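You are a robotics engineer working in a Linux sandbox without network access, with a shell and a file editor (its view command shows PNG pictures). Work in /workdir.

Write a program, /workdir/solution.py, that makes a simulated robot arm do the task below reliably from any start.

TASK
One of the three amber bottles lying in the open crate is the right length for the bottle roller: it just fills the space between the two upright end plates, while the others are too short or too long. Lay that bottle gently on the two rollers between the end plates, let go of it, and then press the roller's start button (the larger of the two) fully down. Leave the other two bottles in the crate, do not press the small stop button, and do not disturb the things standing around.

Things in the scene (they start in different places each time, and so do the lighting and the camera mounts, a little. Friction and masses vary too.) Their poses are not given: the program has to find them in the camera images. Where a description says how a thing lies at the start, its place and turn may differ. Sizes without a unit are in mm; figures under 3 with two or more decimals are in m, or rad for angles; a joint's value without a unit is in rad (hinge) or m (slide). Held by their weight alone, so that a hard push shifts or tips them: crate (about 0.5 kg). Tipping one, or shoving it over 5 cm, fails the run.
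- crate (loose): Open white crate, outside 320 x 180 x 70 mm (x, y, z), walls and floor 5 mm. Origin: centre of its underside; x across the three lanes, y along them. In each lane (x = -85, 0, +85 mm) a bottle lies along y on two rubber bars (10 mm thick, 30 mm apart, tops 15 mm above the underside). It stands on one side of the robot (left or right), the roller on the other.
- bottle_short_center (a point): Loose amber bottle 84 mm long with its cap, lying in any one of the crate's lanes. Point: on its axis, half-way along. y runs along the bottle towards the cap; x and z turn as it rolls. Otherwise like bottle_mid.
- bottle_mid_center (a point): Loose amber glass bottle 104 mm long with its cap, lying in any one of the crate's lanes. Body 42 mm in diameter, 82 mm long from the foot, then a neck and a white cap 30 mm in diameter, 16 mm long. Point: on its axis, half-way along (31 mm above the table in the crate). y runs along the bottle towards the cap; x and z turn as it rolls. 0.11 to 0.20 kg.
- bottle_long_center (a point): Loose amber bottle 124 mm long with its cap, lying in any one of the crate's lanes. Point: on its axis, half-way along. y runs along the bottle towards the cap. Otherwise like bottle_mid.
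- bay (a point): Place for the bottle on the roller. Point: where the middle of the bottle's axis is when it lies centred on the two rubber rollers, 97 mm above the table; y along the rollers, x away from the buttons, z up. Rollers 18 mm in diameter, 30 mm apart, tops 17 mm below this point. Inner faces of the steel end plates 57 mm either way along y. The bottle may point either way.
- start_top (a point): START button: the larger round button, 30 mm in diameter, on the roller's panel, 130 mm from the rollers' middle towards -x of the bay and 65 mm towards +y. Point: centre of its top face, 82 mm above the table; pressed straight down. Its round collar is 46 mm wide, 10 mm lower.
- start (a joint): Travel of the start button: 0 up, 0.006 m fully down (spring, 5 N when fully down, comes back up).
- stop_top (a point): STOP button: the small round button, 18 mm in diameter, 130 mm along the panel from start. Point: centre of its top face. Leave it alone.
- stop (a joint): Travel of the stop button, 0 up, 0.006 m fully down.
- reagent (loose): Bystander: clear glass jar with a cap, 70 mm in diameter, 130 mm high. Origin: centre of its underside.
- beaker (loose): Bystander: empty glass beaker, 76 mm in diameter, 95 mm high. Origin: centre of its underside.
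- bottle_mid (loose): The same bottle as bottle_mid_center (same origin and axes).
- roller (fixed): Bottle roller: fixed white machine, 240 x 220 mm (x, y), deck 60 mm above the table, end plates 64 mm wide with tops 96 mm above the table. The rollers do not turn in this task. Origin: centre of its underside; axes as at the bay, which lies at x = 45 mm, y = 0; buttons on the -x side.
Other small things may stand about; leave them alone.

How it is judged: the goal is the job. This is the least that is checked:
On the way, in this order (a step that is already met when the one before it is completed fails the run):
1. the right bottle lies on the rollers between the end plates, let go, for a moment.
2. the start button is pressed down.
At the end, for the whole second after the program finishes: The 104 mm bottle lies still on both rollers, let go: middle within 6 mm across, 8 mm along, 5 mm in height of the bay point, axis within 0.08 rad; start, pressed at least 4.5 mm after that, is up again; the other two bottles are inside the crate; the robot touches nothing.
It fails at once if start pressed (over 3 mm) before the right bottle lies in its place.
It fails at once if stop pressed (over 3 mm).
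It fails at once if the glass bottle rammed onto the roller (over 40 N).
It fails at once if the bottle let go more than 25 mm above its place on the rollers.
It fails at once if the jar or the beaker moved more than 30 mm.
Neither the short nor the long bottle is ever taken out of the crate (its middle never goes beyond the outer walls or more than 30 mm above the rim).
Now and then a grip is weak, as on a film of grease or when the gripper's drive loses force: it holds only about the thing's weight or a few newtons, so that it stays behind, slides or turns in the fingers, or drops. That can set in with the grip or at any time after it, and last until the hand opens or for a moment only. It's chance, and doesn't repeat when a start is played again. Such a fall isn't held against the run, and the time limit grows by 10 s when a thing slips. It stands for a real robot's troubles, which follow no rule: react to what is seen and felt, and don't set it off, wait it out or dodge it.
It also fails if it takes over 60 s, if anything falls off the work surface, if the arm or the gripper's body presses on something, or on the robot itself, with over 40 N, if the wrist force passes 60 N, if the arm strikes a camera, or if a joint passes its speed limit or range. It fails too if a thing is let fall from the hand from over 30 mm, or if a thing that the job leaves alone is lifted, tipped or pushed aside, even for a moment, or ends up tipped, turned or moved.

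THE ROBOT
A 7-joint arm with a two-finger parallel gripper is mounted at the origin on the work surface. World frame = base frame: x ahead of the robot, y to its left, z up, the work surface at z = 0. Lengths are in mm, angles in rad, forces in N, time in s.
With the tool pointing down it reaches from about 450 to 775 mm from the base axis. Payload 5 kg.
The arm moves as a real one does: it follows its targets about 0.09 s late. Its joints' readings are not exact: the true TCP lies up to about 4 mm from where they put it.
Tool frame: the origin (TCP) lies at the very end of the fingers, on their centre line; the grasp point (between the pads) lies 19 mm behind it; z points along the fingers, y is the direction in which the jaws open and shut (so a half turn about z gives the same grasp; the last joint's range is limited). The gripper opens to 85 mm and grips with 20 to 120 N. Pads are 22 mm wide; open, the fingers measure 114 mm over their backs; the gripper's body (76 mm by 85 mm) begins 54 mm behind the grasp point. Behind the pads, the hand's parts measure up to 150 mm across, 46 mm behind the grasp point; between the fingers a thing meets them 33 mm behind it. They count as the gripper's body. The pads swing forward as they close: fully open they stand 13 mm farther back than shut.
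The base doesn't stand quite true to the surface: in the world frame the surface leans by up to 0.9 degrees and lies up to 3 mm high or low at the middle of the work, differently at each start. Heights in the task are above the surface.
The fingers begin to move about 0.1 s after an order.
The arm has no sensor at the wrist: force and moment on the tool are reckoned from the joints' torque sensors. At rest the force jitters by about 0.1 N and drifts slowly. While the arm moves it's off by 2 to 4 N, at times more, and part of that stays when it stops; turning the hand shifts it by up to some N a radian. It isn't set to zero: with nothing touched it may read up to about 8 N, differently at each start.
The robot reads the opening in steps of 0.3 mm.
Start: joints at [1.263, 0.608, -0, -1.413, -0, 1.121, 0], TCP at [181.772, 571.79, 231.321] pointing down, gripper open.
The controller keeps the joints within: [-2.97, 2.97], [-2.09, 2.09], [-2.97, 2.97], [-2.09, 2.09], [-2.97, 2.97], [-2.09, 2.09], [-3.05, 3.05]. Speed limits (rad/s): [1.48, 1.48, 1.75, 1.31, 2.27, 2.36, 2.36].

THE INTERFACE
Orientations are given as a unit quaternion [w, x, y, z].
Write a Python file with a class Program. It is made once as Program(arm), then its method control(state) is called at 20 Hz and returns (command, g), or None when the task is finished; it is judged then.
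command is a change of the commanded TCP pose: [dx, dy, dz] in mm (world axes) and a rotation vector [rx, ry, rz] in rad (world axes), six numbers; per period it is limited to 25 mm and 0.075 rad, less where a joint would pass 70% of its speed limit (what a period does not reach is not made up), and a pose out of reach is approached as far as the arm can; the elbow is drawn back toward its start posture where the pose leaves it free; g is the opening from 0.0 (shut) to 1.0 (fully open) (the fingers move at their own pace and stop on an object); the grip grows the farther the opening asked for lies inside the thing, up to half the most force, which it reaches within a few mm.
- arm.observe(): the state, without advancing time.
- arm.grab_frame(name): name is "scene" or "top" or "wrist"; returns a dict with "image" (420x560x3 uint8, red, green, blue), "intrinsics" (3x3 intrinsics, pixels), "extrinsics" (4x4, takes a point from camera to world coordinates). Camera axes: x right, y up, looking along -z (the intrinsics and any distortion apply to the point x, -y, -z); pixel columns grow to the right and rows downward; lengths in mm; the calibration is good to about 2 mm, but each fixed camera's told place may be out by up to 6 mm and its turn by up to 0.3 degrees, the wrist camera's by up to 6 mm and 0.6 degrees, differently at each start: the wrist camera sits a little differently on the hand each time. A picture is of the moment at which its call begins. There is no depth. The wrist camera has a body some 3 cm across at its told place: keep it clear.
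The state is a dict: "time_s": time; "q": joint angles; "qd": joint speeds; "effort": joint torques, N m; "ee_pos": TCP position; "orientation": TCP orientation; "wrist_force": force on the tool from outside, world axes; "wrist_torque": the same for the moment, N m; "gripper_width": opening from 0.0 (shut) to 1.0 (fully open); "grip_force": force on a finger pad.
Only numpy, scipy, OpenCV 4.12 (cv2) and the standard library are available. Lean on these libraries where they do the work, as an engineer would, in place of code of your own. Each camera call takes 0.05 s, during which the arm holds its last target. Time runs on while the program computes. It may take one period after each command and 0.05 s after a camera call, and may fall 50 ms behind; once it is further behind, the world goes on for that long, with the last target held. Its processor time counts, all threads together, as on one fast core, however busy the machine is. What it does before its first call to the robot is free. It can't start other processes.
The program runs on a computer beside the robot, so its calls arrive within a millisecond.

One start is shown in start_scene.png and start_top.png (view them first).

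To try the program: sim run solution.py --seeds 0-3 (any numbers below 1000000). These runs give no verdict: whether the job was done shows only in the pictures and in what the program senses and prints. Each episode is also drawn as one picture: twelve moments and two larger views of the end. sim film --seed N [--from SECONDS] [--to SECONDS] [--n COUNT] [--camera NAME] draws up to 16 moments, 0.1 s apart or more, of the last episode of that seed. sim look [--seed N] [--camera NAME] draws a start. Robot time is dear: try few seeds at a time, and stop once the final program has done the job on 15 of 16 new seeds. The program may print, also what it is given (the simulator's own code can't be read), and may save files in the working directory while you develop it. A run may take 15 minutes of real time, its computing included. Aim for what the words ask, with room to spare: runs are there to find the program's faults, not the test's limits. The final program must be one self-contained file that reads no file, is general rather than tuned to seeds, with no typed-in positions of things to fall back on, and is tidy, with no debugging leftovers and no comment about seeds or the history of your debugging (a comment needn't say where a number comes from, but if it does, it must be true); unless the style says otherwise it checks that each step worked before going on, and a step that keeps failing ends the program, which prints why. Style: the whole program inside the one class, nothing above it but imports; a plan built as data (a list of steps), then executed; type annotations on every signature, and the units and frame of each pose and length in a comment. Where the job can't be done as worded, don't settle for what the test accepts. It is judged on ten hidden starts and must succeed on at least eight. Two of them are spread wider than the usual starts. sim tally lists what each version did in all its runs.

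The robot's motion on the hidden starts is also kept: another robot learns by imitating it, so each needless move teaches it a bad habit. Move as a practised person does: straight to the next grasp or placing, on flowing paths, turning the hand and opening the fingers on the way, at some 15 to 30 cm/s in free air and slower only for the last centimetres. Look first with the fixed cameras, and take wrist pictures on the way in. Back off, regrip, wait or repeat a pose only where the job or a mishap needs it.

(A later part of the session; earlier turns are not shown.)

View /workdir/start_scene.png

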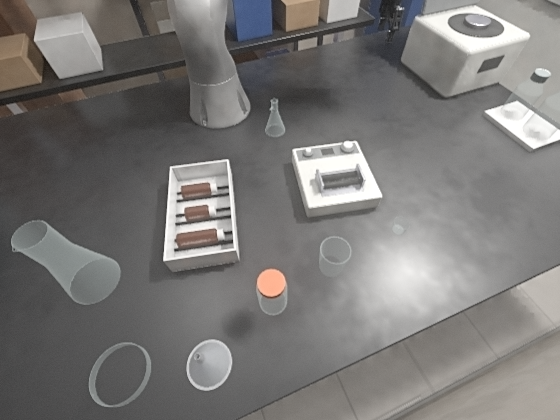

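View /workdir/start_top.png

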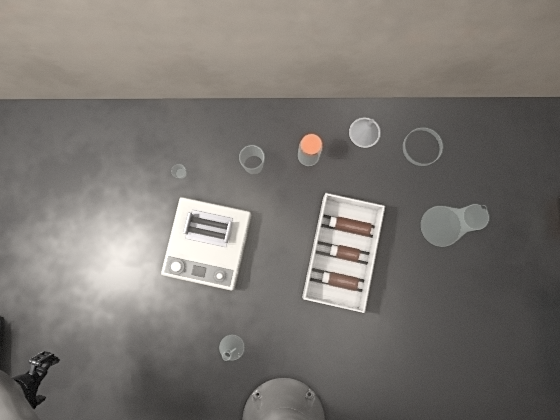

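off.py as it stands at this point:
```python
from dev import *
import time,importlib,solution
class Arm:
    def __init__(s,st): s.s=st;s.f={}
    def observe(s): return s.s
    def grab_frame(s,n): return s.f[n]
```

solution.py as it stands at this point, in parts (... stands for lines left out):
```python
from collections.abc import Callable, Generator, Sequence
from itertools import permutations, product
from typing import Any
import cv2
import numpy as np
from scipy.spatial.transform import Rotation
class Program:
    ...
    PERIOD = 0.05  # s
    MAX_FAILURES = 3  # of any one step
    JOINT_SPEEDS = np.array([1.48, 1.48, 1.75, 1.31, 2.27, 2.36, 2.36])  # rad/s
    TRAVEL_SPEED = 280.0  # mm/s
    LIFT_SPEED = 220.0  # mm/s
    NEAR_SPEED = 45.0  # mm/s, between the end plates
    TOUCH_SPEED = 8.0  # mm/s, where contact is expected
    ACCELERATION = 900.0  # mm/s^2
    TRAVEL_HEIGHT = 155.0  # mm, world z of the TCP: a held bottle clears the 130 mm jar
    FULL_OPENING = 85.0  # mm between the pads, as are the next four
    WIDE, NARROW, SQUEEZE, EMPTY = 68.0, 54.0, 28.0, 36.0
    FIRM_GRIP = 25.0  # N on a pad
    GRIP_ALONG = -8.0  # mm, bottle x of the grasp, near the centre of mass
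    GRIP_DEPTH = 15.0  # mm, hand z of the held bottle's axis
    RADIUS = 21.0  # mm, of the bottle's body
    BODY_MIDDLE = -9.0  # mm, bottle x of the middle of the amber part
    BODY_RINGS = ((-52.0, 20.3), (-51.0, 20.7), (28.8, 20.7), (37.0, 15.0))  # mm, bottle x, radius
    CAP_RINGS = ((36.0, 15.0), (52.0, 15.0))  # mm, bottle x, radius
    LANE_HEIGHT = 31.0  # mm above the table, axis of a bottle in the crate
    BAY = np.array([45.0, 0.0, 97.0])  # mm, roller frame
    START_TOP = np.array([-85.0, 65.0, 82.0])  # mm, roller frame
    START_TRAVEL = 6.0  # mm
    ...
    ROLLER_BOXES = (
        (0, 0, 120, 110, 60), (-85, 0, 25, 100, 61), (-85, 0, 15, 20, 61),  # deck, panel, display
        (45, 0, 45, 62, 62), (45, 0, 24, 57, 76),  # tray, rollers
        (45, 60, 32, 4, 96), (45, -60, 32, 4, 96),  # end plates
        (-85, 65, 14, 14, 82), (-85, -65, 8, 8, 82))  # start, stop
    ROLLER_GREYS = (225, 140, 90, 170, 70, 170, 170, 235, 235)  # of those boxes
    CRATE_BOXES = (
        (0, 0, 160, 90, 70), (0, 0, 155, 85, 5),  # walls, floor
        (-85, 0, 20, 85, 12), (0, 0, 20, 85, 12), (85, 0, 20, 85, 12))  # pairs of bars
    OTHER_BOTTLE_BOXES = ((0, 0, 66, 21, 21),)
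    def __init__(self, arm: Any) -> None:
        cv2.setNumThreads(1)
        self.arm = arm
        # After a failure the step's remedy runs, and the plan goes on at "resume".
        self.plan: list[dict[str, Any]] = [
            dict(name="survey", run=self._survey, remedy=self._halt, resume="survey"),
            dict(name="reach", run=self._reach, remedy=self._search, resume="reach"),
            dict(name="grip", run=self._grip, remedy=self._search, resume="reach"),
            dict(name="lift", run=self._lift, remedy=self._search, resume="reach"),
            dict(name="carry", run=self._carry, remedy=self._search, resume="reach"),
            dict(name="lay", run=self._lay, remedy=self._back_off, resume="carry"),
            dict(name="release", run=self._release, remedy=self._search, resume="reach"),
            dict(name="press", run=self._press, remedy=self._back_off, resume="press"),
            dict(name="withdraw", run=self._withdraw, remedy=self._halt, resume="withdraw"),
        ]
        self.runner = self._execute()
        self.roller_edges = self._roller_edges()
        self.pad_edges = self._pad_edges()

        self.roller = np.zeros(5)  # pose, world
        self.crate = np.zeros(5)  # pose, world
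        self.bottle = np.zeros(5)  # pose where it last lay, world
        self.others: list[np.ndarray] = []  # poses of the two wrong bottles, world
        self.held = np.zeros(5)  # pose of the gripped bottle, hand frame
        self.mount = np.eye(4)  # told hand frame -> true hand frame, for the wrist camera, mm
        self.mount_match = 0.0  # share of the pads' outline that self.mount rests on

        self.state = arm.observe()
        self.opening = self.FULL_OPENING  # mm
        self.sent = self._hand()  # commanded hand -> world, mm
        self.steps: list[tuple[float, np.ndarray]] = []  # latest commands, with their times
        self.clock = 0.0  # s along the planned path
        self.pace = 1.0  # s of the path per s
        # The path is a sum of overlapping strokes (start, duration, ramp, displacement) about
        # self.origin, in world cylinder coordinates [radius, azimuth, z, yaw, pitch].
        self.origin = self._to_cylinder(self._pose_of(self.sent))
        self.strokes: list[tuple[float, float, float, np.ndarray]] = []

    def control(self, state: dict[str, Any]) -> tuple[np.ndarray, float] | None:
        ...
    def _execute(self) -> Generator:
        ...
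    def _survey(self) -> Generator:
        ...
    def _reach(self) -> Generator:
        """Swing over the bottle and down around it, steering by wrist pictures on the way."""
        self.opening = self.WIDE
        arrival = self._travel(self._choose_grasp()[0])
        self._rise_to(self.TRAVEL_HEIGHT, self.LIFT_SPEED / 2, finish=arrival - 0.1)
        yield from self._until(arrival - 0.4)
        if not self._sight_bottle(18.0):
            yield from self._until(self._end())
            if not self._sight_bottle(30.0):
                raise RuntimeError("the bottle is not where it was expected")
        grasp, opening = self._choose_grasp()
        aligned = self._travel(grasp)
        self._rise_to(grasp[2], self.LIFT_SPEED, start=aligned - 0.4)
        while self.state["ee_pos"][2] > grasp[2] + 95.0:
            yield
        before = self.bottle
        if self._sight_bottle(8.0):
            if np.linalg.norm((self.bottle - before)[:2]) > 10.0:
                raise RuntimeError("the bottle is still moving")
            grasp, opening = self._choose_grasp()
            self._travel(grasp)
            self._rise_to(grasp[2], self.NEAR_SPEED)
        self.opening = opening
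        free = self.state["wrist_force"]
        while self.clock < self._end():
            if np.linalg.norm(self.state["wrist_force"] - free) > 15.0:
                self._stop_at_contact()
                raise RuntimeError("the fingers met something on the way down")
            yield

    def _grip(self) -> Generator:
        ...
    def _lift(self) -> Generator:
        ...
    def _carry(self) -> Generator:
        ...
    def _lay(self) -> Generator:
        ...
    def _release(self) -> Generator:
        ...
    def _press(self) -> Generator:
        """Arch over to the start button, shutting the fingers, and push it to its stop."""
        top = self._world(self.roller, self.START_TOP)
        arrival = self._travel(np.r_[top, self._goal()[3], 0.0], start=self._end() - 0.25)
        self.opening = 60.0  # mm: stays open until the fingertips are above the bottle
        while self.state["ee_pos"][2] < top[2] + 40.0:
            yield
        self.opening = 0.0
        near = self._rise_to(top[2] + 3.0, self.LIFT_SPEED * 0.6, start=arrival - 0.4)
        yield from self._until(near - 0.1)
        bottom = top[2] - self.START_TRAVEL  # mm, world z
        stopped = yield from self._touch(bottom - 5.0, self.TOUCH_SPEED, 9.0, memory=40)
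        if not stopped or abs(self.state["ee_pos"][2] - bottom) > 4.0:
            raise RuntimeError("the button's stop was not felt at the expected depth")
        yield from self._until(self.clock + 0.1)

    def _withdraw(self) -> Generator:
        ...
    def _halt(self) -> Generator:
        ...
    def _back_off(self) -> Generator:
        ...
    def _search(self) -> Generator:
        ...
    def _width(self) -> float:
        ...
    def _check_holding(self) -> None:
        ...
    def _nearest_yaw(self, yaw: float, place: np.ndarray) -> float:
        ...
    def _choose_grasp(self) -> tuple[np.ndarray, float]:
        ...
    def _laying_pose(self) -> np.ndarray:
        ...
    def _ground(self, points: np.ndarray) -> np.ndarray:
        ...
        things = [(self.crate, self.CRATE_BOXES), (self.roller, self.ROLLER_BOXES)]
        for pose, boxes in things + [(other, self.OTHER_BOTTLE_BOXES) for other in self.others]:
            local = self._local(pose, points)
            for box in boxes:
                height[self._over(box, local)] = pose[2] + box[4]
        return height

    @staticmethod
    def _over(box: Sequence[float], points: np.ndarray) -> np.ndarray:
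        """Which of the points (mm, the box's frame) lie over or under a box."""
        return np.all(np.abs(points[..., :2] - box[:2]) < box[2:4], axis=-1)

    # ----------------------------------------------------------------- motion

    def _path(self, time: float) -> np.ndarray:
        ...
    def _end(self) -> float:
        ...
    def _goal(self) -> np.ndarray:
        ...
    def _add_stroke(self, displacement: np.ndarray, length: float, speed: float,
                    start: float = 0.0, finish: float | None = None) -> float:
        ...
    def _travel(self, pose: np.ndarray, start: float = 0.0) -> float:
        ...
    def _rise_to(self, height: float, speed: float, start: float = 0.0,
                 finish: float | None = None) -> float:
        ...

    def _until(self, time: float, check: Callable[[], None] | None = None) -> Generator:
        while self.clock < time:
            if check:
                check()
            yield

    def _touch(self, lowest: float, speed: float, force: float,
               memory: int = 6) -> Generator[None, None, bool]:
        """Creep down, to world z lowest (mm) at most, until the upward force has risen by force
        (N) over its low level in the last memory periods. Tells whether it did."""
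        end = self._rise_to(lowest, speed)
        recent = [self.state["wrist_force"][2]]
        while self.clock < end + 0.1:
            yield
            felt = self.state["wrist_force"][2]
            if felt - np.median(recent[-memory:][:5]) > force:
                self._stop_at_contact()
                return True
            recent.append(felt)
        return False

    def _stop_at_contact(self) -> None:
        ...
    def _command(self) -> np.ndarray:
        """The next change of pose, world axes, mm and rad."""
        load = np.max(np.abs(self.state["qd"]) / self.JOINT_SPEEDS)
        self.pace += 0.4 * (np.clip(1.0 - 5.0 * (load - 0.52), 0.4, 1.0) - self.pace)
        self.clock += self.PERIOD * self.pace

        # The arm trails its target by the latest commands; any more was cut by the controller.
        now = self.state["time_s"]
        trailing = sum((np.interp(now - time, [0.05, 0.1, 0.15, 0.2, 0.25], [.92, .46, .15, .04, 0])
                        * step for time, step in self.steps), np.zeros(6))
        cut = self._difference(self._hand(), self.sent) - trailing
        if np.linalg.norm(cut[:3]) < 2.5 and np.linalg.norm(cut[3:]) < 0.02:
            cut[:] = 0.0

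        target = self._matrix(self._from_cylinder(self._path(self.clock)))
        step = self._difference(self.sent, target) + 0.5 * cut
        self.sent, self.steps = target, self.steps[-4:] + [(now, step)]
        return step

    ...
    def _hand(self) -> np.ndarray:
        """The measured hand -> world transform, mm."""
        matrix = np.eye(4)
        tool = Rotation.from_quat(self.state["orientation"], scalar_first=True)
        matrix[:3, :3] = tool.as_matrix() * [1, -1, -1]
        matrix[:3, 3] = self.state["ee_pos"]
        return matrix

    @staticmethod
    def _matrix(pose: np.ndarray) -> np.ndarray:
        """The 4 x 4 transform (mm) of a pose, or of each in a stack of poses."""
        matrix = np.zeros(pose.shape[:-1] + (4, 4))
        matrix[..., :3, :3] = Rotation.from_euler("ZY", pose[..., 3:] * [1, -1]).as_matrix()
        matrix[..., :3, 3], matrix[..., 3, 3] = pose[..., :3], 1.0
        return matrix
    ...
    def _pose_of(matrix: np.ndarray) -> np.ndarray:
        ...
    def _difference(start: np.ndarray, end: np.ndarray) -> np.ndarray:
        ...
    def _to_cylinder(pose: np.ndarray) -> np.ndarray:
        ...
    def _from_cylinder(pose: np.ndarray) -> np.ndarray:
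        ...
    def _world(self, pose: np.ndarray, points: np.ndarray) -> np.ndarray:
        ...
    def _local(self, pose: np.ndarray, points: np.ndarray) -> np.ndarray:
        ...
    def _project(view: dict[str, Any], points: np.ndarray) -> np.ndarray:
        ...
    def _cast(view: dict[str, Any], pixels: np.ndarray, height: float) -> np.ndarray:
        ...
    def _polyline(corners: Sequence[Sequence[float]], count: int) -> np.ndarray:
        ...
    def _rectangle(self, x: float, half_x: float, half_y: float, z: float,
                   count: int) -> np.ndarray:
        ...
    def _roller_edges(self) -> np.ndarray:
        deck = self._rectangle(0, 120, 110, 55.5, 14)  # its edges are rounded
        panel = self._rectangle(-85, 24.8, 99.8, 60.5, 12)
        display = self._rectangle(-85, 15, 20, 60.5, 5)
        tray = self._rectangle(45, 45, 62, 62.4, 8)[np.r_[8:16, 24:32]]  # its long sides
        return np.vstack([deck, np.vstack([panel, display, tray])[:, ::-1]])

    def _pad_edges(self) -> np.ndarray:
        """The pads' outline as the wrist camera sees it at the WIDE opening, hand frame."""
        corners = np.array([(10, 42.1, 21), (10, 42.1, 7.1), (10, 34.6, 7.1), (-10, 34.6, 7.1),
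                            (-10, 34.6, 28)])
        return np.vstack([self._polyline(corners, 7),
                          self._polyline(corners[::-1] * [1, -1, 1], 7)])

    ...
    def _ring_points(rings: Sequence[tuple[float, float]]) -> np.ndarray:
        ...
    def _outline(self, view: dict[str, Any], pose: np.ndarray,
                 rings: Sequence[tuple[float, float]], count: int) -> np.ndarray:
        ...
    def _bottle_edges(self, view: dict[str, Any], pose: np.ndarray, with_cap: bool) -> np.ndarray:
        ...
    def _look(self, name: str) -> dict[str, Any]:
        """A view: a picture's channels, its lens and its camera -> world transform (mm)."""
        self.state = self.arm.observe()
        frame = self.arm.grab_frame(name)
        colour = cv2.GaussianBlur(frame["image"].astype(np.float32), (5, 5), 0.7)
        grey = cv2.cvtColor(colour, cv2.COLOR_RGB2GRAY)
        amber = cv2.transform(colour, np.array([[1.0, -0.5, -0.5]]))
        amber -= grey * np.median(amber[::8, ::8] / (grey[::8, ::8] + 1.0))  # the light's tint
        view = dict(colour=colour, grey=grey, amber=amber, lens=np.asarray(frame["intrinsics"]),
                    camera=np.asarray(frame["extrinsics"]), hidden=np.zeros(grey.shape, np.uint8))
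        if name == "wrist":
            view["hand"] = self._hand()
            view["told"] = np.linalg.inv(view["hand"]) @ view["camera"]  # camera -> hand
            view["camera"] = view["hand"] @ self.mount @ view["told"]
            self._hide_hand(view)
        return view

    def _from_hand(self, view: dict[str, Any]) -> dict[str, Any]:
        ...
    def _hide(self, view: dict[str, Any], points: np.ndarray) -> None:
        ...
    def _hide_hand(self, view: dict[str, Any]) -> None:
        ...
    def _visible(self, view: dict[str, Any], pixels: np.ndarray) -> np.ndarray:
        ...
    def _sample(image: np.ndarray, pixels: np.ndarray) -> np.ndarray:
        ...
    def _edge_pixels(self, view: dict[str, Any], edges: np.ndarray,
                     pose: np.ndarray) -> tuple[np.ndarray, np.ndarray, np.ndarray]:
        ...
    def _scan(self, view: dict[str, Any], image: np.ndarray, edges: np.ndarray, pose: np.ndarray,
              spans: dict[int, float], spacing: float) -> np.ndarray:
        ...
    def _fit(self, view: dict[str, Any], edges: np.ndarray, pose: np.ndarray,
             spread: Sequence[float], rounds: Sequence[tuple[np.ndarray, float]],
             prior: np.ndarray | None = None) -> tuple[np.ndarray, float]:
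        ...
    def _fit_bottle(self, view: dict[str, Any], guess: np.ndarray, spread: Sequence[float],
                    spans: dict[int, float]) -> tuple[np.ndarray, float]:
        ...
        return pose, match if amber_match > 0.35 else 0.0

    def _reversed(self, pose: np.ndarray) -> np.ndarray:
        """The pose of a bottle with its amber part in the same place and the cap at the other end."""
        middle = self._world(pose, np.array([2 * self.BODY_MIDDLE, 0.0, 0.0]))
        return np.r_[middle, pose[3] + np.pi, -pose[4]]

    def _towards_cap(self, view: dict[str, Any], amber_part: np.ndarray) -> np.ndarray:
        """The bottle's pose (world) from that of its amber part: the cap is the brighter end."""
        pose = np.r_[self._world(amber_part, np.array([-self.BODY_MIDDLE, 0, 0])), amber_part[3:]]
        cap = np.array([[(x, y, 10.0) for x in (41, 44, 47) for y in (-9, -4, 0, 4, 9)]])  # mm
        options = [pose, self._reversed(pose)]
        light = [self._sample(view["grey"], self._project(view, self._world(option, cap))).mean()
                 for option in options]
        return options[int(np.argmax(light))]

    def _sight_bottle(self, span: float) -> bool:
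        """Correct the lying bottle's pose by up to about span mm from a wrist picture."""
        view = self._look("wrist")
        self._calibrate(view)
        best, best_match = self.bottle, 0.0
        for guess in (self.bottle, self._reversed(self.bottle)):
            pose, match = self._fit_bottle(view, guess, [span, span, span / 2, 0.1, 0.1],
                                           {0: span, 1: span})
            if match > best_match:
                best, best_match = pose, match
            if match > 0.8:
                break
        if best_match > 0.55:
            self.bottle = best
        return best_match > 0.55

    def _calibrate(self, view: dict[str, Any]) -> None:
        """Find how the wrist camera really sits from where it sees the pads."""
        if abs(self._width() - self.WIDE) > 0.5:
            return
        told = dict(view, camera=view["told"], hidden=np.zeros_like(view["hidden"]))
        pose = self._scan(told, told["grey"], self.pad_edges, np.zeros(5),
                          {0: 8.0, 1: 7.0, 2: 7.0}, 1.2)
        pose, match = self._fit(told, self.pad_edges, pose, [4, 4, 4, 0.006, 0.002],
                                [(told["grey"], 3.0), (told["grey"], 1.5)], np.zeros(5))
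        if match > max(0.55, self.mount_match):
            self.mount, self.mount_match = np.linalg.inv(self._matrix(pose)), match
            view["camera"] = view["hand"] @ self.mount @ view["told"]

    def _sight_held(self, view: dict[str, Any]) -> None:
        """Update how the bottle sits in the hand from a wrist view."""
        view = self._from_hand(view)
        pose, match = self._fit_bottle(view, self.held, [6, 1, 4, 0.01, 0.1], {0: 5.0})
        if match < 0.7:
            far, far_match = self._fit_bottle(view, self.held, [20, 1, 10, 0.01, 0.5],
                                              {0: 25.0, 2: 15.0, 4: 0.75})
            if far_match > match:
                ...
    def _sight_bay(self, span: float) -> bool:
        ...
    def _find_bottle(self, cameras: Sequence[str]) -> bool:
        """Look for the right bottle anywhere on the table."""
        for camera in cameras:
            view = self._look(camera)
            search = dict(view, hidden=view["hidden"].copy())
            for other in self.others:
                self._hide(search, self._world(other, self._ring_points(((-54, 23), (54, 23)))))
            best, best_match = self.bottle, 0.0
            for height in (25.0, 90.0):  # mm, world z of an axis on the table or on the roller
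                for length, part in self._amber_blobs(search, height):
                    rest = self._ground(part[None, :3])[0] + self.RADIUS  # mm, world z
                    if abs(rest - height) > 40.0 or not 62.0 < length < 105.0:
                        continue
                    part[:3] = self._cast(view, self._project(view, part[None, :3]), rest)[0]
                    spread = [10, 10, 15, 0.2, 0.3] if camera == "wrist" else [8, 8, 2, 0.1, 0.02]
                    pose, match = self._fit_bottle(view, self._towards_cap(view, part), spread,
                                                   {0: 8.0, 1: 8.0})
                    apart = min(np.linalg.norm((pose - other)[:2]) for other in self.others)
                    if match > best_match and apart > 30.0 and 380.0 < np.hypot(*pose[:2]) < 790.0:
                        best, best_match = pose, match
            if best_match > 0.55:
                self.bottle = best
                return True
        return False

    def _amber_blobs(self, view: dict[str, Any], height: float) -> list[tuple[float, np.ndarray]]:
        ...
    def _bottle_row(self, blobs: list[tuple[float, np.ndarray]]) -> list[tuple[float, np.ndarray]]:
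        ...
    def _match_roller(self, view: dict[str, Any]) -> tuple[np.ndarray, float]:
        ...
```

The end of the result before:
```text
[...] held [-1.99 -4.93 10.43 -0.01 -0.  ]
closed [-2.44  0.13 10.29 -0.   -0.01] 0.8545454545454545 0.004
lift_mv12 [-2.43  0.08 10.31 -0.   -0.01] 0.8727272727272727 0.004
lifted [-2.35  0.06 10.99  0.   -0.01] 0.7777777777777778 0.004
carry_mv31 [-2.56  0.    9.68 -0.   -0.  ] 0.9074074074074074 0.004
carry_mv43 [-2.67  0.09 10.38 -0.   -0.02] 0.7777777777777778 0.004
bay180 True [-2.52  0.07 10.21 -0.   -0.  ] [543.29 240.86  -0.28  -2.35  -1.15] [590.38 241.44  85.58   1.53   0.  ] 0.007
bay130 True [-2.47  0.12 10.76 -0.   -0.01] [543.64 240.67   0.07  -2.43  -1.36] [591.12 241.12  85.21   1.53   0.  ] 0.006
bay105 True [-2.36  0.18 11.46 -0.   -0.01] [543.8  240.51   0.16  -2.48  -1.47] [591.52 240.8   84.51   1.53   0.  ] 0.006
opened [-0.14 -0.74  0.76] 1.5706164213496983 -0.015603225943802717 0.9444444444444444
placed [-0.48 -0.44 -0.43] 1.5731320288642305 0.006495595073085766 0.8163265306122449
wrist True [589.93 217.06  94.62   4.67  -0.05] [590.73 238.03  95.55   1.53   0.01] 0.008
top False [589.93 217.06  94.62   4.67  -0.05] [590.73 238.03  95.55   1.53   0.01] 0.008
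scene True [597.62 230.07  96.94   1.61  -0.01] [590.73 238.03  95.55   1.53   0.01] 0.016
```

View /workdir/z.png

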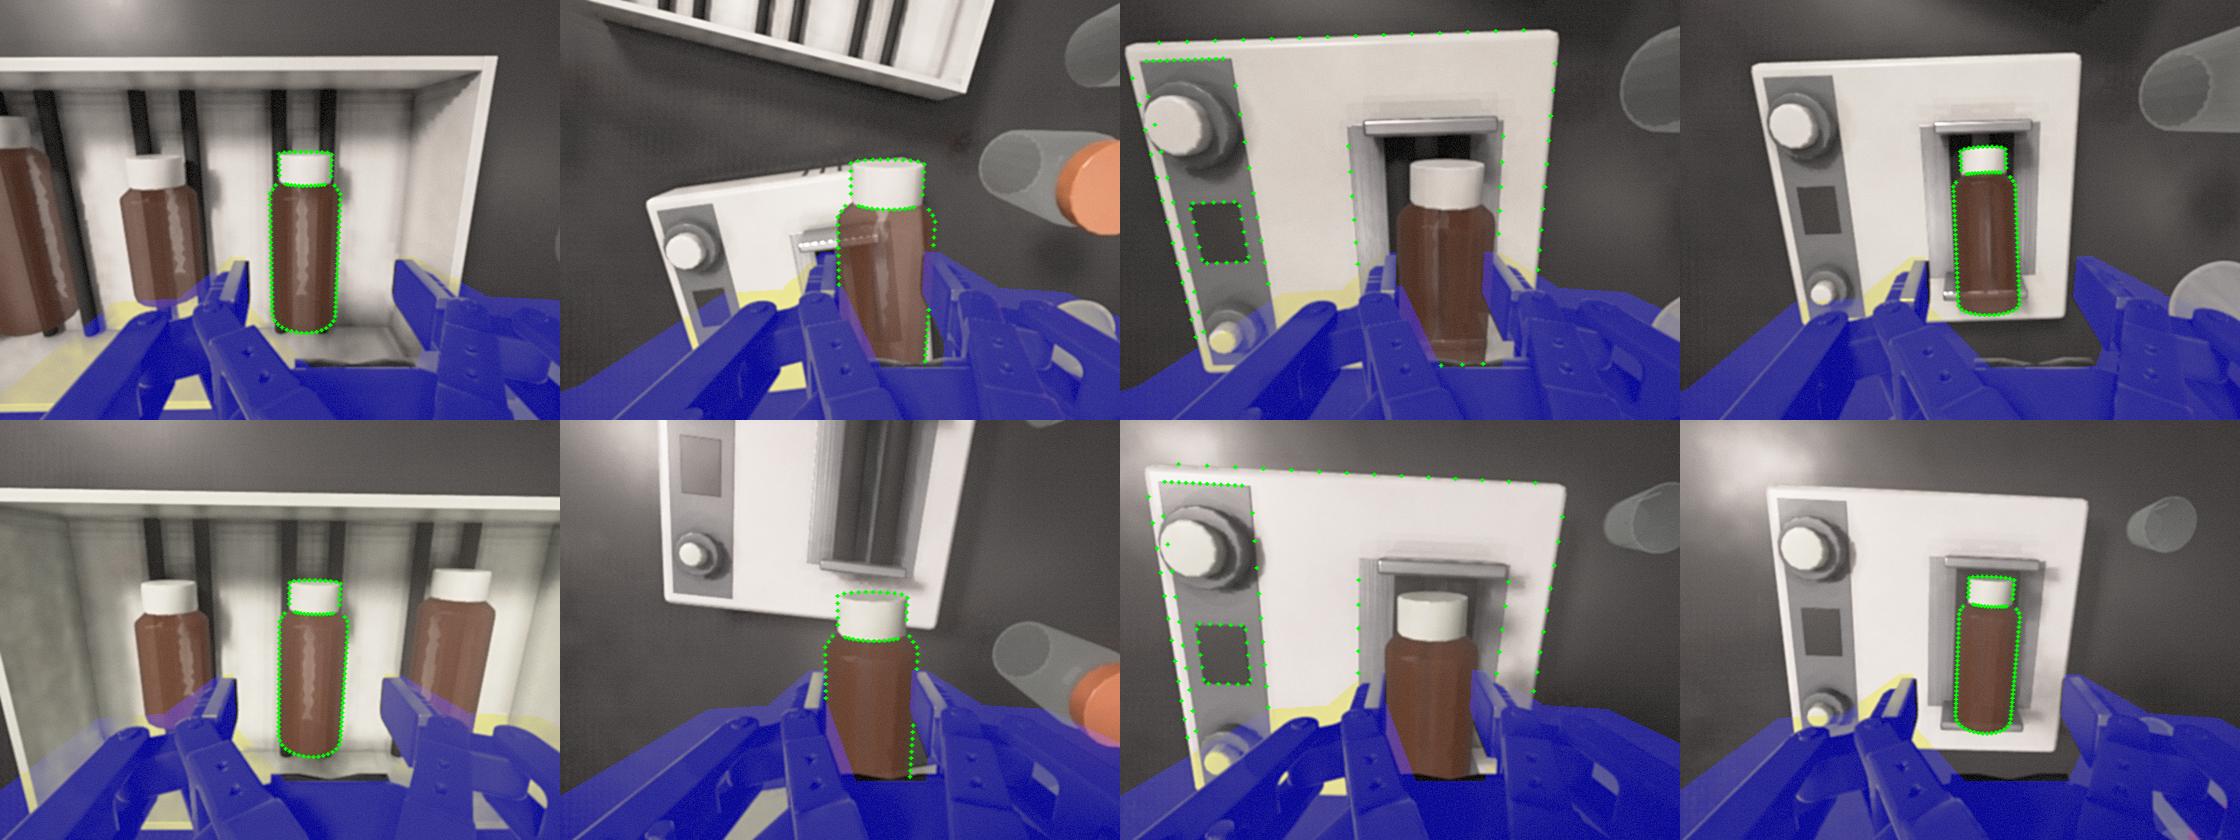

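```bash
cd /workdir; cat > ed.py <<'E'
class Ed:
    def __init__(s,f='/workdir/solution.py'): s.f=f;s.t=open(f).read()
    def rep(s,a,b):
        assert s.t.count(a)==1,(s.t.count(a),a); s.t=s.t.replace(a,b)
    def between(s,a,b,new):
        assert s.t.count(a)==1,(s.t.count(a),a)
        i=s.t.index(a);j=s.t.index(b,i);s.t=s.t[:i]+new+s.t[j:]
    def save(s): open(s.f,'w').write(s.t)
E
python3 - <<'E'
from ed import Ed
e=Ed()
e.between("        best, best_match = self.bottle, 0.0\n        for guess in (self.bottle,","    def _calibrate",'''        pose, match = self._fit_either_way(view, self.bottle, [span, span, span / 2, 0.1, 0.1],
                                           {0: span, 1: span})
        if match > 0.55:
            self.bottle = pose
        return match > 0.55

''')
e.rep('''    def _towards_cap(''','''    def _fit_either_way(self, view: dict[str, Any], guess: np.ndarray, spread: Sequence[float],
                        spans: dict[int, float]) -> tuple[np.ndarray, float]:
        """As _fit_bottle, for a bottle whose cap may be at either end."""
        ahead = self._fit_bottle(view, guess, spread, spans)
        behind = self._fit_bottle(view, self._reversed(guess), spread, spans)
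        return behind if behind[1] > ahead[1] else ahead

    def _towards_cap(''')
e.between("                    spread = [10, 10, 15, 0.2, 0.3] if","                    apart =",'''                    spread, spans = [8, 8, 2, 0.1, 0.02], {0: 8.0, 1: 8.0}
                    if camera == "wrist":  # near enough to tell height and slope
                        spread, spans = [10, 10, 15, 0.2, 0.3], {**spans, 2: 15.0, 4: 0.5}
                    pose, match = self._fit_either_way(view, self._towards_cap(view, part),
                                                       spread, spans)
''')
e.save()
E
cat > wrap_tail.py <<'E'

import pickle, hashlib, time
np.set_printoptions(precision=2,suppress=True,linewidth=200)
Base=Program
class Tap:
    def __init__(s,a): s.a=a;s.pics=[]
    def observe(s): return s.a.observe()
    def grab_frame(s,n):
        st=s.a.observe();f=s.a.grab_frame(n);s.pics.append((getattr(s,'tag',''),n,f,st));return f
class Program(Base):
    def __init__(s,arm):
        s.tap=Tap(arm);super().__init__(s.tap);s.log=[];s.marks=[]
        for st in s.plan: st['run']=s.wrap(st['name'],st['run'])
    def wrap(s,n,f):
        def g():
            s.tap.tag=n;s.marks.append(f"{n}@{s.state['time_s']:.1f}");yield from f()
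        return g
    def control(s,st):
        r=super().control(st)
        if r is None:
            h=hashlib.md5(s.tap.pics[0][2]['extrinsics'].tobytes()).hexdigest()[:6]
            print(' '.join(s.marks));print('mount',s.mount[:3,3],round(s.mount_match,2),'roller',s.roller*[1,1,1,57,57],'id',h)
            pickle.dump((s.log,s.tap.pics),open(f'/workdir/data/r_{h}.pkl','wb'))
        else: s.log.append((st,s.sent[:3,3].copy(),r,s.tap.tag,s.pace))
        return r
    def _fit_bottle(s,v,g,sp,sn):
        p,m=super()._fit_bottle(v,g,sp,sn)
        if s.tap.tag=='release': print('  placed',s._local(s.roller,p[:3])-s.BAY,np.array([np.cos(p[3]-s.roller[3]),p[4],m]))
        return p,m
    def _sight_bottle(s,span):
        b=s.bottle;ok=super()._sight_bottle(span);print(f"  {s.state['time_s']:.1f} bottle",ok,s.bottle,'moved',s.bottle-b,'z',round(s.state['ee_pos'][2]));return ok
    def _sight_held(s,v):
        super()._sight_held(v);print(f"  {s.state['time_s']:.1f} held",s.held,'z',round(s.state['ee_pos'][2]),'grip',round(s.state['grip_force']))
    def _sight_bay(s,span):
        b=s.roller;ok=super()._sight_bay(span);print('      bay',ok,'moved',s.roller-b);return ok
    def _stop_at_contact(s):
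        z=s.state['ee_pos'][2];t=s.tap.tag
        print(f"  {s.state['time_s']:.1f} contact in {t}: dz",round(z-(s._laying_pose()[2] if t=='lay' else s._world(s.roller,s.START_TOP)[2]-6),1));super()._stop_at_contact()
E
cat > dr.sh <<'E'
cd /workdir; cat solution.py wrap_tail.py $2 > devrun.py; sim run devrun.py --seeds $1 | tee -a all.log
E
bash dr.sh 0-2
```

```text
seed 0: ran (13.58 s, 0.08 s of it while the program computed)
  peaks (forces smoothed over 0.04 s; joint_speed as a share of its limit): {'wrist_N': 15.54, 'joint_speed': 0.55}
  printed:
      2.7 bottle True [638.64 112.81  34.09   1.33   0.  ] moved [-6.73 -1.93  3.09  0.    0.  ] z 181
      3.3 bottle True [639.02 116.38  32.56   1.33   0.  ] moved [ 0.39  3.57 -1.53 -0.   -0.  ] z 104
      4.2 held [ 8.19  0.05 18.65 -0.   -0.01] z 16 grip 59
      4.7 held [ 8.22  0.1  18.35 -0.   -0.01] z 45 grip 61
      6.0 held [ 8.3   0.27 18.9  -0.   -0.01] z 157 grip 61
          bay True moved [-3.95  3.46  2.42  0.01 -0.01]
      6.5 held [ 8.63  0.66 20.25 -0.01 -0.01] z 122 grip 61
          bay True moved [ 0.2  -0.37 -0.33 -0.    0.  ]
      7.6 contact in lay: dz 1.7
      placed [-0.18 -0.71 -0.69] [0.   0.02 0.93]
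      11.4 contact in press: dz -1.6
    12.3 s: the bottle lies on the rollers and start was pressed
    survey@0.0 reach@0.0 grip@3.9 lift@4.2 carry@4.7 lay@6.0 release@7.6 press@8.2 withdraw@11.6
    mount [ 3.33  1.46 -2.74] 0.79 roller [ 561.05 -162.76    2.1     6.66   -0.6 ] id fd2195
seed 1: ran (14.78 s, 0.08 s of it while the program computed)
  peaks (forces smoothed over 0.04 s; joint_speed as a share of its limit): {'wrist_N': 18.07, 'joint_speed': 0.36}
  printed:
      3.7 bottle True [ 604.52 -178.39   29.61    1.8     0.01] moved [ 6.17 -4.74 -1.39 -0.    0.01] z 181
      4.2 bottle True [ 604.55 -178.77   28.76    1.8    -0.  ] moved [ 0.03 -0.38 -0.85 -0.   -0.01] z 104
      5.2 held [ 8.16  0.14 17.45  0.   -0.01] z 12 grip 60
      5.6 held [ 8.21  0.15 17.82 -0.   -0.01] z 41 grip 43
      7.5 held [ 8.07  0.03 17.73  0.01 -0.01] z 157 grip 43
          bay True moved [ 1.77 -4.88 -0.62  0.   -0.02]
      8.0 held [ 8.15  0.2  18.37 -0.   -0.01] z 122 grip 43
          bay True moved [-0.   -0.18  0.02  0.   -0.  ]
      9.1 contact in lay: dz 1.2
      placed [-0.37  0.53  0.11] [ 0.   -0.    0.58]
      12.7 contact in press: dz -0.8
    13.5 s: the bottle lies on the rollers and start was pressed
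    survey@0.0 reach@0.0 grip@4.8 lift@5.2 carry@5.6 lay@7.5 release@9.1 press@9.7 withdraw@12.8
    mount [ 2.21 -4.37 -2.66] 0.82 roller [543.7  240.57  -0.61  -2.47  -1.53] id 688348
seed 2: ran (22.93 s, 0.08 s of it while the program computed)
  peaks (forces smoothed over 0.04 s; joint_speed as a share of its limit): {'wrist_N': 17.0, 'joint_speed': 0.52}
  printed:
      1.9 bottle True [453.76 227.03  27.27   1.37   0.01] moved [-7.82 -0.21 -3.73  0.    0.01] z 182
      2.5 bottle True [456.3  232.86  39.67   1.37   0.01] moved [ 2.55  5.84 12.41 -0.    0.  ] z 104
      3.4 held [ 8.09 -1.23 19.73 -0.   -0.  ] z 23 grip 58
      3.9 held [ 8.17 -1.22 19.8  -0.01 -0.  ] z 52 grip 61
      5.8 held [ 8.13 -1.2  19.84 -0.01 -0.01] z 157 grip 61
          bay True moved [-1.63  6.98  8.18  0.    0.  ]
      6.3 held [ 8.52 -0.71 21.64 -0.01 -0.01] z 129 grip 61
          bay True moved [-0.1   0.92 -0.55 -0.   -0.01]
      7.2 contact in lay: dz 3.3
      placed [-0.45 -1.08  0.39] [0.   0.02 0.71]
    11.2 s: press failed: the button's stop was not felt at the expected depth
    14.6 s: press failed: the button's stop was not felt at the expected depth
    18.0 s: press failed: the button's stop was not felt at the expected depth
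    21.4 s: press failed: the button's stop was not felt at the expected depth
    giving up: press keeps failing
    survey@0.0 reach@0.0 grip@3.1 lift@3.4 carry@3.9 lay@5.8 release@7.2 press@7.8 press@11.9 press@15.3 press@18.7
    mount [ 9.51 -0.94 10.57] 0.77 roller [ 554.89 -172.83    7.62  -12.45   -0.22] id 21dbd1
seed 0 drawn, picture: /workdir/pics/film_23_0.png
seed 1 drawn, picture: /workdir/pics/film_23_1.png
seed 2 drawn, picture: /workdir/pics/film_23_2.png
3 run
```

```bash
cd /workdir; cat > t3.py <<'E'
from off import *
import glob
rows=[];Y=[]
for fn in glob.glob('data/r_*.pkl'):
    log,pics=pickle.load(open(fn,'rb'))
    for i in range(8,len(log)):
        s=log[i][0]
        if log[i][3] in('lay','press','grip','release'):continue
        a=np.zeros((8,3))
        for j in range(i-8,i):
            k=round((s['time_s']-log[j][0]['time_s'])/.05)
            if 1<=k<=8:a[k-1]+=log[j][2][0][:3]
        cmd=log[0][0]['ee_pos']+sum(l[2][0][:3] for l in log[:i]);rows.append(a.T);Y.append(cmd-s['ee_pos'])
A=np.vstack(rows);y=np.concatenate(Y);w=np.linalg.lstsq(A,y)[0];print(w.round(3).tolist(),np.abs(A@w-y).max())
log,pics=pickle.load(open('data/r_fd2195.pkl','rb'))
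for i,(s,p,r,t,pace) in enumerate(log[:100]):
    cmd=log[0][0]['ee_pos']+sum(l[2][0][:3] for l in log[:i+1])
    if i>45:print(f"{s['time_s']:.2f}",t,p,r[0][:3],cmd-p,s['wrist_force'],round(pace,2))
log,pics=pickle.load(open('data/r_21dbd1.pkl','rb'))
ims=[]
for t,n,f,s in pics[1:3]:
    a=Arm(s);a.f={'wrist':f};p=solution.Program(a);v=p._look('wrist');p._calibrate(v);print(p.mount[:3,3],p.mount_match)
    ims.append(draw(f,p._project(p._from_hand(v),p.pad_edges[:,0]),3)[500:1200,500:1500])
cv2.imwrite('z.png',np.hstack(ims))
E
python3 t3.py
```

View /workdir/z.png

```text
[0.865, 0.413, 0.195, 0.117, 0.073, 0.032, -0.02, -0.065] 3.8022838507222723
2.43 reach [610.67 206.42 200.17] [  5.74 -13.17  -5.5 ] [0. 0. 0.] [ 0.11  2.84 -3.36] 1.0
2.48 reach [616.12 193.1  194.67] [  5.45 -13.32  -5.5 ] [0. 0. 0.] [ 1.07  2.13 -4.68] 1.0
2.53 reach [621.28 179.64 189.17] [  5.16 -13.46  -5.5 ] [0. 0. 0.] [ 0.61  2.1  -3.18] 1.0
2.58 reach [626.14 166.07 183.67] [  4.86 -13.56  -5.5 ] [0. 0. 0.] [ 2.7   2.78 -3.13] 1.0
2.63 reach [630.55 152.84 178.17] [  4.41 -13.24  -5.5 ] [0. 0. 0.] [ 2.52  2.36 -3.54] 1.0
2.68 reach [634.35 140.6  172.67] [  3.8  -12.24  -5.5 ] [0. 0. 0.] [ 1.51  2.04 -3.87] 1.0
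2.73 reach [637.25 129.88 167.02] [  2.9  -10.72  -5.65] [0. 0. 0.] [ 1.2   1.14 -4.53] 1.0
2.83 reach [638.51 120.88 160.59] [  1.96 -11.34  -7.71] [ 0.7  -2.34 -1.28] [ 0.3   3.28 -2.18] 1.0
2.88 reach [638.16 113.82 153.71] [-0.35 -7.06 -6.88] [ 0.7  -2.34 -1.28] [ 1.1   4.57 -1.17] 1.0
2.93 reach [637.2  108.94 146.84] [-0.96 -4.87 -6.87] [ 0.7  -2.34 -1.28] [ 3.58  1.8  -2.71] 1.0
2.98 reach [636.67 106.24 139.46] [-0.53 -2.71 -7.38] [ 0.7  -2.34 -1.28] [ 2.59  1.19 -3.04] 1.0
3.03 reach [636.71 105.21 130.53] [-0.37  0.2  -8.35] [ 0.29 -1.12 -0.7 ] [ 2.58  0.92 -3.84] 1.0
3.08 reach [636.75 105.04 120.19] [  0.04  -0.17 -10.34] [ 0.29 -1.12 -0.7 ] [ 3.41  0.62 -3.5 ] 1.0
3.13 reach [636.75 105.04 109.24] [  0.    -0.   -10.95] [ 0.29 -1.12 -0.7 ] [ 2.5   0.65 -3.01] 1.0
3.18 reach [636.75 105.04  98.24] [  0.   0. -11.] [ 0.29 -1.12 -0.7 ] [ 2.16  0.99 -2.66] 1.0
3.23 reach [636.75 105.04  87.24] [  0.   0. -11.] [ 0.29 -1.12 -0.7 ] [ 2.05  1.28 -2.45] 1.0
3.28 reach [636.76 105.14  76.19] [  0.01   0.1  -11.04] [ 0.29 -1.12 -0.7 ] [ 1.17  2.21 -1.78] 1.0
3.38 reach [636.82 105.74  64.94] [  0.04   1.2  -13.45] [ 0.26 -0.51 -2.9 ] [ 0.36  1.6  -0.49] 1.0
3.43 reach [636.93 106.83  53.52] [  0.11   1.09 -11.42] [ 0.26 -0.51 -2.9 ] [-0.21  1.14 -0.06] 1.0
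3.48 reach [637.04 107.92  42.69] [  0.11   1.09 -10.84] [ 0.26 -0.51 -2.9 ] [-0.84  2.68 -1.24] 1.0
3.53 reach [637.09 108.51  33.44] [ 0.06  0.6  -9.25] [ 0.26 -0.51 -2.9 ] [-0.8   3.93 -3.18] 1.0
3.58 reach [637.1  108.62  26.36] [-0.15  0.36 -5.77] [ 0.1  -0.25 -1.58] [-0.42  3.26 -3.9 ] 1.0
3.63 reach [637.1  108.62  21.53] [ 0.    0.   -4.83] [ 0.1  -0.25 -1.58] [ 0.26  1.49 -6.54] 1.0
3.68 reach [637.1  108.62  18.81] [ 0.    0.   -2.73] [ 0.1  -0.25 -1.58] [ 0.06  2.77 -5.47] 1.0
3.73 reach [637.1  108.62  17.72] [ 0.    0.   -1.08] [ 0.1  -0.25 -1.58] [ 0.52  2.57 -6.47] 1.0
3.78 reach [637.1  108.62  17.56] [ 0.    0.   -0.17] [ 0.1  -0.25 -1.58] [ 0.27  1.92 -5.8 ] 1.0
3.83 reach [637.1  108.62  17.55] [ 0.  0. -0.] [ 0.1  -0.25 -1.58] [ 0.33  1.55 -4.94] 1.0
3.88 grip [637.1  108.62  17.55] [0. 0. 0.] [ 0.1  -0.25 -1.58] [ 0.34  1.44 -4.37] 1.0
3.93 grip [637.1  108.62  17.55] [0. 0. 0.] [ 0.1  -0.25 -1.58] [ 0.09  1.7  -4.2 ] 1.0
3.98 grip [637.1  108.62  17.55] [0. 0. 0.] [ 0.1  -0.25 -1.58] [ 0.21  1.68 -3.76] 1.0
4.03 grip [637.1  108.62  17.55] [0. 0. 0.] [ 0.1  -0.25 -1.58] [-0.01  1.88 -3.83] 1.0
4.08 grip [637.1  108.62  17.55] [0. 0. 0.] [ 0.1  -0.25 -1.58] [ 0.01  1.79 -3.82] 1.0
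4.13 grip [637.1  108.62  17.55] [0. 0. 0.] [ 0.1  -0.25 -1.58] [ 0.22  1.64 -3.63] 1.0
4.18 grip [637.1  108.62  17.55] [0. 0. 0.] [ 0.1  -0.25 -1.58] [-7.48  1.77 20.29] 1.0
4.23 lift [637.1  108.62  17.71] [0.   0.   0.15] [ 0.1  -0.25 -1.58] [-0.8   1.48  4.21] 1.0
4.33 lift [637.1  108.62  18.74] [0.   0.   1.03] [ 0.1  -0.25 -1.58] [-0.79  1.55  3.71] 1.0
4.38 lift [637.1  108.62  21.4 ] [0.   0.   2.65] [ 0.1  -0.25 -1.58] [ 0.23  1.63 -1.71] 1.0
4.43 lift [637.1  108.62  26.14] [0.   0.   4.74] [ 0.1  -0.25 -1.58] [ 0.11  2.25 -6.84] 1.0
4.48 lift [637.1  108.62  33.1 ] [0.   0.   6.96] [ 0.1  -0.25 -1.58] [ 0.24  2.12 -6.94] 1.0
4.53 lift [637.1  108.62  42.03] [0.   0.   8.93] [ 0.1  -0.25 -1.58] [ 0.35  1.48 -7.13] 1.0
4.58 lift [637.1  108.62  52.37] [ 0.    0.   10.34] [ 0.1  -0.25 -1.58] [ 0.55  1.67 -7.22] 1.0
4.63 lift [637.1  108.62  63.32] [ 0.    0.   10.95] [ 0.1  -0.25 -1.58] [-0.68  2.06 -6.76] 1.0
4.68 carry [637.1  108.62  74.32] [ 0.  0. 11.] [ 0.1  -0.25 -1.58] [-0.56  1.92 -6.34] 1.0
4.78 carry [637.11 108.55  85.32] [-0.19  0.08 14.32] [-0.1  -0.1   1.75] [ 0.31  1.79 -8.01] 1.0
4.83 carry [637.19 107.9   96.32] [ 0.08 -0.65 11.  ] [-0.1  -0.1   1.75] [ 0.18  1.9  -9.81] 1.0
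4.88 carry [637.42 106.   107.32] [ 0.23 -1.89 11.  ] [-0.1  -0.1   1.75] [ 0.1   2.38 -5.92] 1.0
4.93 carry [637.85 102.35 118.3 ] [ 0.43 -3.65 10.98] [-0.1  -0.1   1.75] [ 0.58  4.07 -5.91] 1.0
4.98 carry [638.48  96.59 128.8 ] [ 0.63 -5.76 10.51] [-0.1  -0.1   1.75] [-0.25  3.06 -6.16] 1.0
5.03 carry [639.28  88.58 138.03] [ 0.79 -8.01  9.23] [-0.1  -0.1   1.75] [ 0.16  3.88 -5.05] 1.0
5.08 carry [640.14  78.43 145.36] [  0.86 -10.15   7.33] [-0.1  -0.1   1.75] [ 0.32  4.09 -4.12] 1.0
5.13 carry [640.94  66.46 150.49] [  0.81 -11.97   5.13] [-0.1  -0.1   1.75] [-0.04  3.77 -3.8 ] 1.0
5.18 carry [641.58  53.17 153.48] [  0.63 -13.29   2.99] [-0.1  -0.1   1.75] [-1.55  2.88 -2.21] 1.0
5.23 carry [641.95  39.21 154.75] [  0.37 -13.96   1.27] [-0.1  -0.1   1.75] [ 0.17  3.37 -1.82] 1.0
5.28 carry [642.01  25.15 155.  ] [  0.07 -14.05   0.24] [-0.1  -0.1   1.75] [ 0.34  2.72 -3.08] 1.0
[ 4.74  0.66 -0.76] 0.75
[ 9.51 -0.94 10.57] 0.7678571428571429
```

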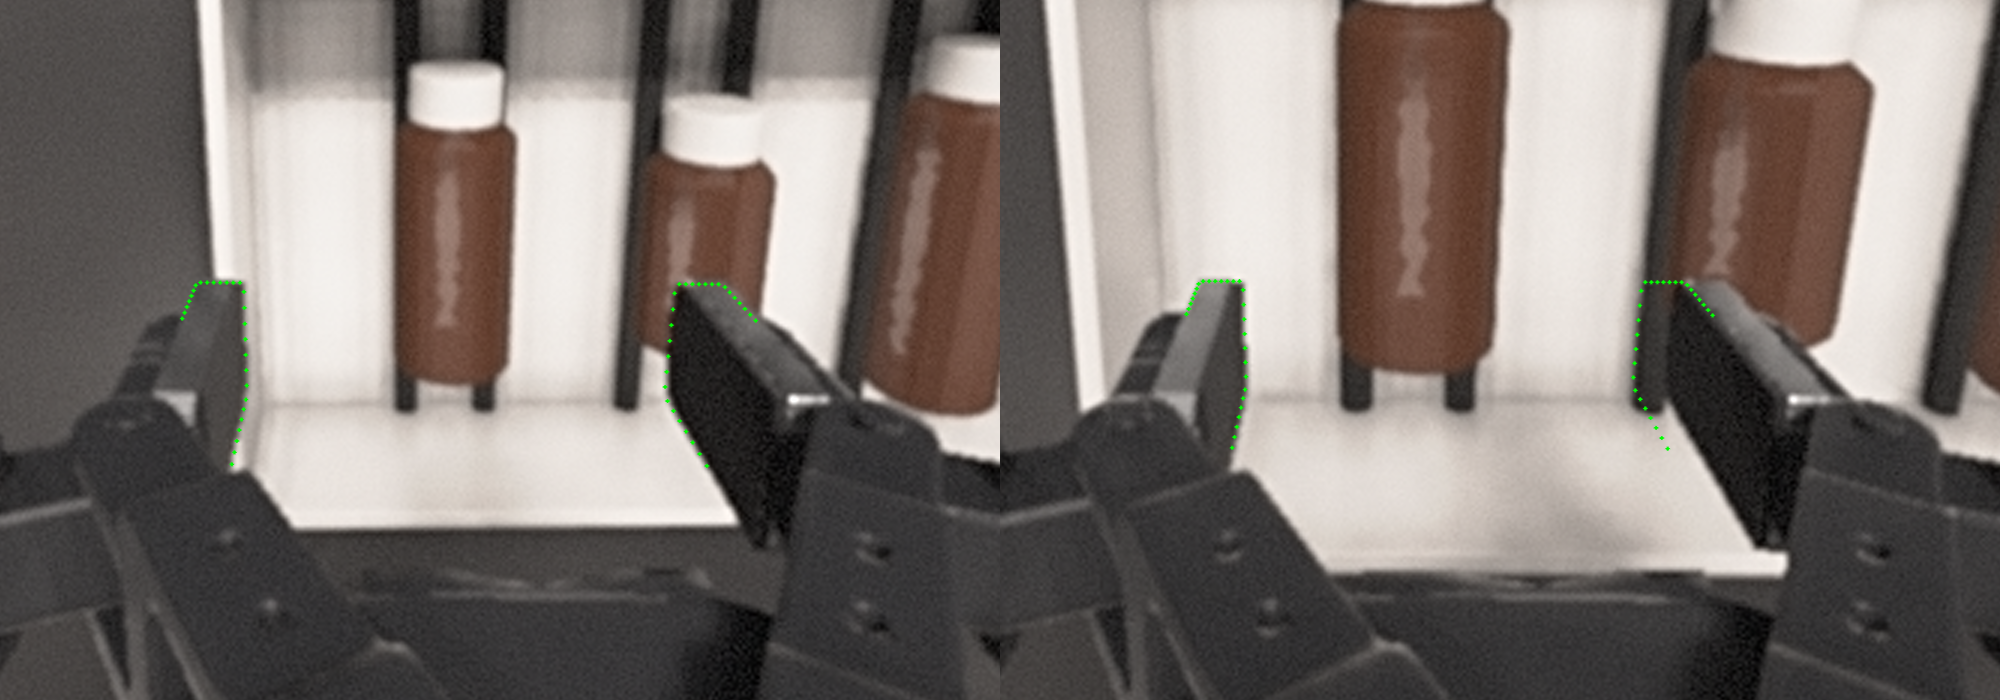

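```bash
cd /workdir; python3 - <<'E'
from off import *
log,pics=pickle.load(open('data/r_688348.pkl','rb'))
print([(round(s['time_s'],2),round(s['gripper_width']*85,1),round(s['grip_force'])) for s,*_ in log if 5<s['time_s']<6.2 or 8.8<s['time_s']<9.5])
for h,z,px in (('fd2195',[3.2,1.45,-3.15],[(253.6,326.1),(293.6,367.4),(295.4,359.4),(317,359),(390,358.3),(411,358.3)]),('688348',[2.45,-4.3,-2.1],[(232,321.1),(262,362.4),(271.2,354.4),(295,354.2),(362,353.8),(387,353.7)])):
    _,A=ex(h);f,s=A['at'];a=Arm(s);a.f={'wrist':f};p=solution.Program(a);v=p._look('wrist');p._calibrate(v);print(p.mount[:3,3]);v=p._from_hand(v)
    c=v['camera'][:3,3];P=p._cast(v,np.array(px),78.);print(c+(P[:2]-c)*((19-c[0])/(P[:2,:1]-c[0])),P[2:])
E
```

```text
[(5.03, 55.1, 0), (5.08, 47.5, 0), (5.13, 40.4, 54), (5.18, 40.4, 60), (5.28, 40.4, 60), (5.33, 40.4, 59), (5.38, 40.4, 59), (5.43, 40.4, 59), (5.48, 40.4, 59), (5.53, 40.6, 45), (5.58, 40.6, 43), (5.63, 40.6, 43), (5.73, 40.6, 43), (5.78, 40.6, 43), (5.83, 40.6, 43), (5.88, 40.6, 43), (5.93, 40.6, 43), (5.98, 40.6, 43), (6.03, 40.6, 43), (6.08, 40.6, 43), (6.13, 40.6, 43), (6.18, 40.6, 43), (8.83, 40.6, 43), (8.88, 40.6, 43), (8.93, 40.6, 43), (8.98, 40.6, 43), (9.03, 40.6, 43), (9.08, 40.6, 43), (9.13, 40.6, 43), (9.18, 40.6, 44), (9.23, 40.6, 44), (9.28, 46.4, 0), (9.33, 53.8, 0), (9.38, 59.6, 0), (9.43, 59.9, 0), (9.48, 59.9, 0)]
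[ 3.32  1.48 -2.69]
[[19.   25.65 70.22]
 [19.   15.36 84.95]] [[ 15.1   14.72  78.  ]
 [ 15.19   9.41  78.  ]
 [ 15.32  -8.51  78.  ]
 [ 15.29 -13.67  78.  ]]
[ 2.25 -4.37 -2.34]
[[19.   25.63 70.02]
 [19.   16.5  85.08]] [[ 15.14  14.83  78.  ]
 [ 15.18   8.97  78.  ]
 [ 15.27  -7.5   78.  ]
 [ 15.29 -13.64  78.  ]]
```

```bash
cd /workdir; python3 - <<'E'
from ed import Ed
e=Ed()
e.between("    def _pad_edges","    @staticmethod\n    def _ring_points",'''    def _hand_edges(self) -> np.ndarray:
        """The hand's outline as the wrist camera sees it at the WIDE opening, hand frame."""
        pad = np.array([(10, 42.1, 21), (10, 42.1, 7.1), (10, 34.6, 7.1), (-10, 34.6, 7.1),
                        (-10, 34.6, 28)])
        knuckle = [(19, 25.6, 70.1), (19, 15.9, 85)]
        palm = [(15.2, 14.8, 78), (15.2, 9.2, 78)], [(15.2, -8, 78), (15.2, -13.6, 78)]
        return np.vstack([self._polyline(pad, 8), self._polyline(pad[::-1] * [1, -1, 1], 8),
                          self._polyline(knuckle, 8), *(self._polyline(part, 4) for part in palm)])

''')
e.rep("self.pad_edges = self._pad_edges()","self.hand_edges = self._hand_edges()")
e.rep("        self.mount_match = 0.0  # share of the pads' outline that self.mount rests on\n","        self.hand_pictures: list[np.ndarray] = []  # grey wrist pictures at the WIDE opening\n")
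e.between("    def _calibrate","    def _sight_held",'''    def _calibrate(self, view: dict[str, Any]) -> None:
        """Find how the wrist camera really sits from where it sees the hand. Averaging over
        pictures from different places keeps the hand's edges and fades the background's."""
        if abs(self._width() - self.WIDE) > 0.5:
            return
        self.hand_pictures.append(view["grey"])
        grey = np.mean(self.hand_pictures, axis=0)
        told = dict(view, camera=view["told"], hidden=np.zeros_like(view["hidden"]))
        pose = self._scan(told, grey, self.hand_edges, np.zeros(5), {0: 8.0, 1: 7.0, 2: 6.0}, 1.2)
        pose, match = self._fit(told, self.hand_edges, pose, [4, 4, 4, 0.006, 0.002],
                                [(grey, 3.0), (grey, 2.0)], np.zeros(5))
        if match > 0.5 and np.abs(pose[:3]).max() < 9.0:
            self.mount = np.linalg.inv(self._matrix(pose))
            view["camera"] = view["hand"] @ self.mount @ view["told"]

''')
e.rep('''        self.state = self.arm.observe()
        frame = self.arm.grab_frame(name)
''','''        self.state = self.arm.observe()
        hand, frame = self._hand(), self.arm.grab_frame(name)
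''')
e.rep('''view["hand"] = self._hand()''','''view["hand"] = hand''')
e.rep('''            self._hide_hand(view)
        return view''','''            self._hide_hand(view)
        self.state = self.arm.observe()
        return view''')
e.rep('''        now = self.state["time_s"]
''','''        self.state = self.arm.observe()
        now = self.state["time_s"]
''')
e.rep("if np.linalg.norm(cut[:3]) < 2.5 and np.linalg.norm(cut[3:]) < 0.02:","if (np.linalg.norm(cut[:3]) < 2.0 + 0.2 * np.linalg.norm(trailing[:3])\n                and np.linalg.norm(cut[3:]) < 0.02):")
e.rep("while self.clock < self._end():\n            if np.linalg","while self.clock < self._end() - 0.1:\n            if np.linalg")
e.between("        near = self._rise_to(top[2] + 3.0","        yield from self._until(self.clock + 0.1)",'''        near = self._rise_to(top[2] + 1.0, self.LIFT_SPEED * 0.6, start=arrival - 0.4)
        yield from self._until(near - 0.1)
        bottom = top[2] - self.START_TRAVEL  # mm, world z
        stopped = yield from self._touch(bottom - 9.0, self.TOUCH_SPEED, 8.0)
        if not stopped or self.state["ee_pos"][2] > bottom + 5.0:
            raise RuntimeError("the button's stop was not felt at the expected depth")
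''')
e.between("    def _touch","        end = self._rise_to(lowest",'''    def _touch(self, lowest: float, speed: float, force: float) -> Generator[None, None, bool]:
        """Creep down at speed mm/s, to world z lowest (mm) at most, until the upward force jumps
        by force (N). Tells whether it did."""
''')
e.rep("np.median(recent[-memory:][:5])","np.median(recent[-8:])")
e.save()
E
sed -i 's/round(s.mount_match,2),//' wrap_tail.py
cat > t4.py <<'E'
from off import *
import glob
for fn in sorted(glob.glob('data/r_*.pkl')):
    log,pics=pickle.load(open(fn,'rb'));a=Arm(pics[0][3]);p=solution.Program(a);out=[]
    F=p._fit
    def fit(*k):
        r=F(*k);out.append(f"{-r[0][:3]} {r[1]:.2f}");return r
    p._fit=fit
    for t,n,f,s in pics:
        if t=='reach' and n=='wrist': a.s=s;a.f={'wrist':f};p._calibrate(p._look('wrist'))
    print(fn,*out[:3])
E
python3 t4.py
```

```text
data/r_21dbd1.pkl [ 4.81  0.64 -1.18] 0.68 [ 4.62  0.61 -0.42] 0.68
data/r_688348.pkl [ 2.28 -4.41 -2.24] 0.75 [ 2.38 -4.56 -1.76] 0.72
data/r_fd2195.pkl [ 3.37  1.51 -2.82] 0.71 [ 3.19  1.56 -3.27] 0.84
```

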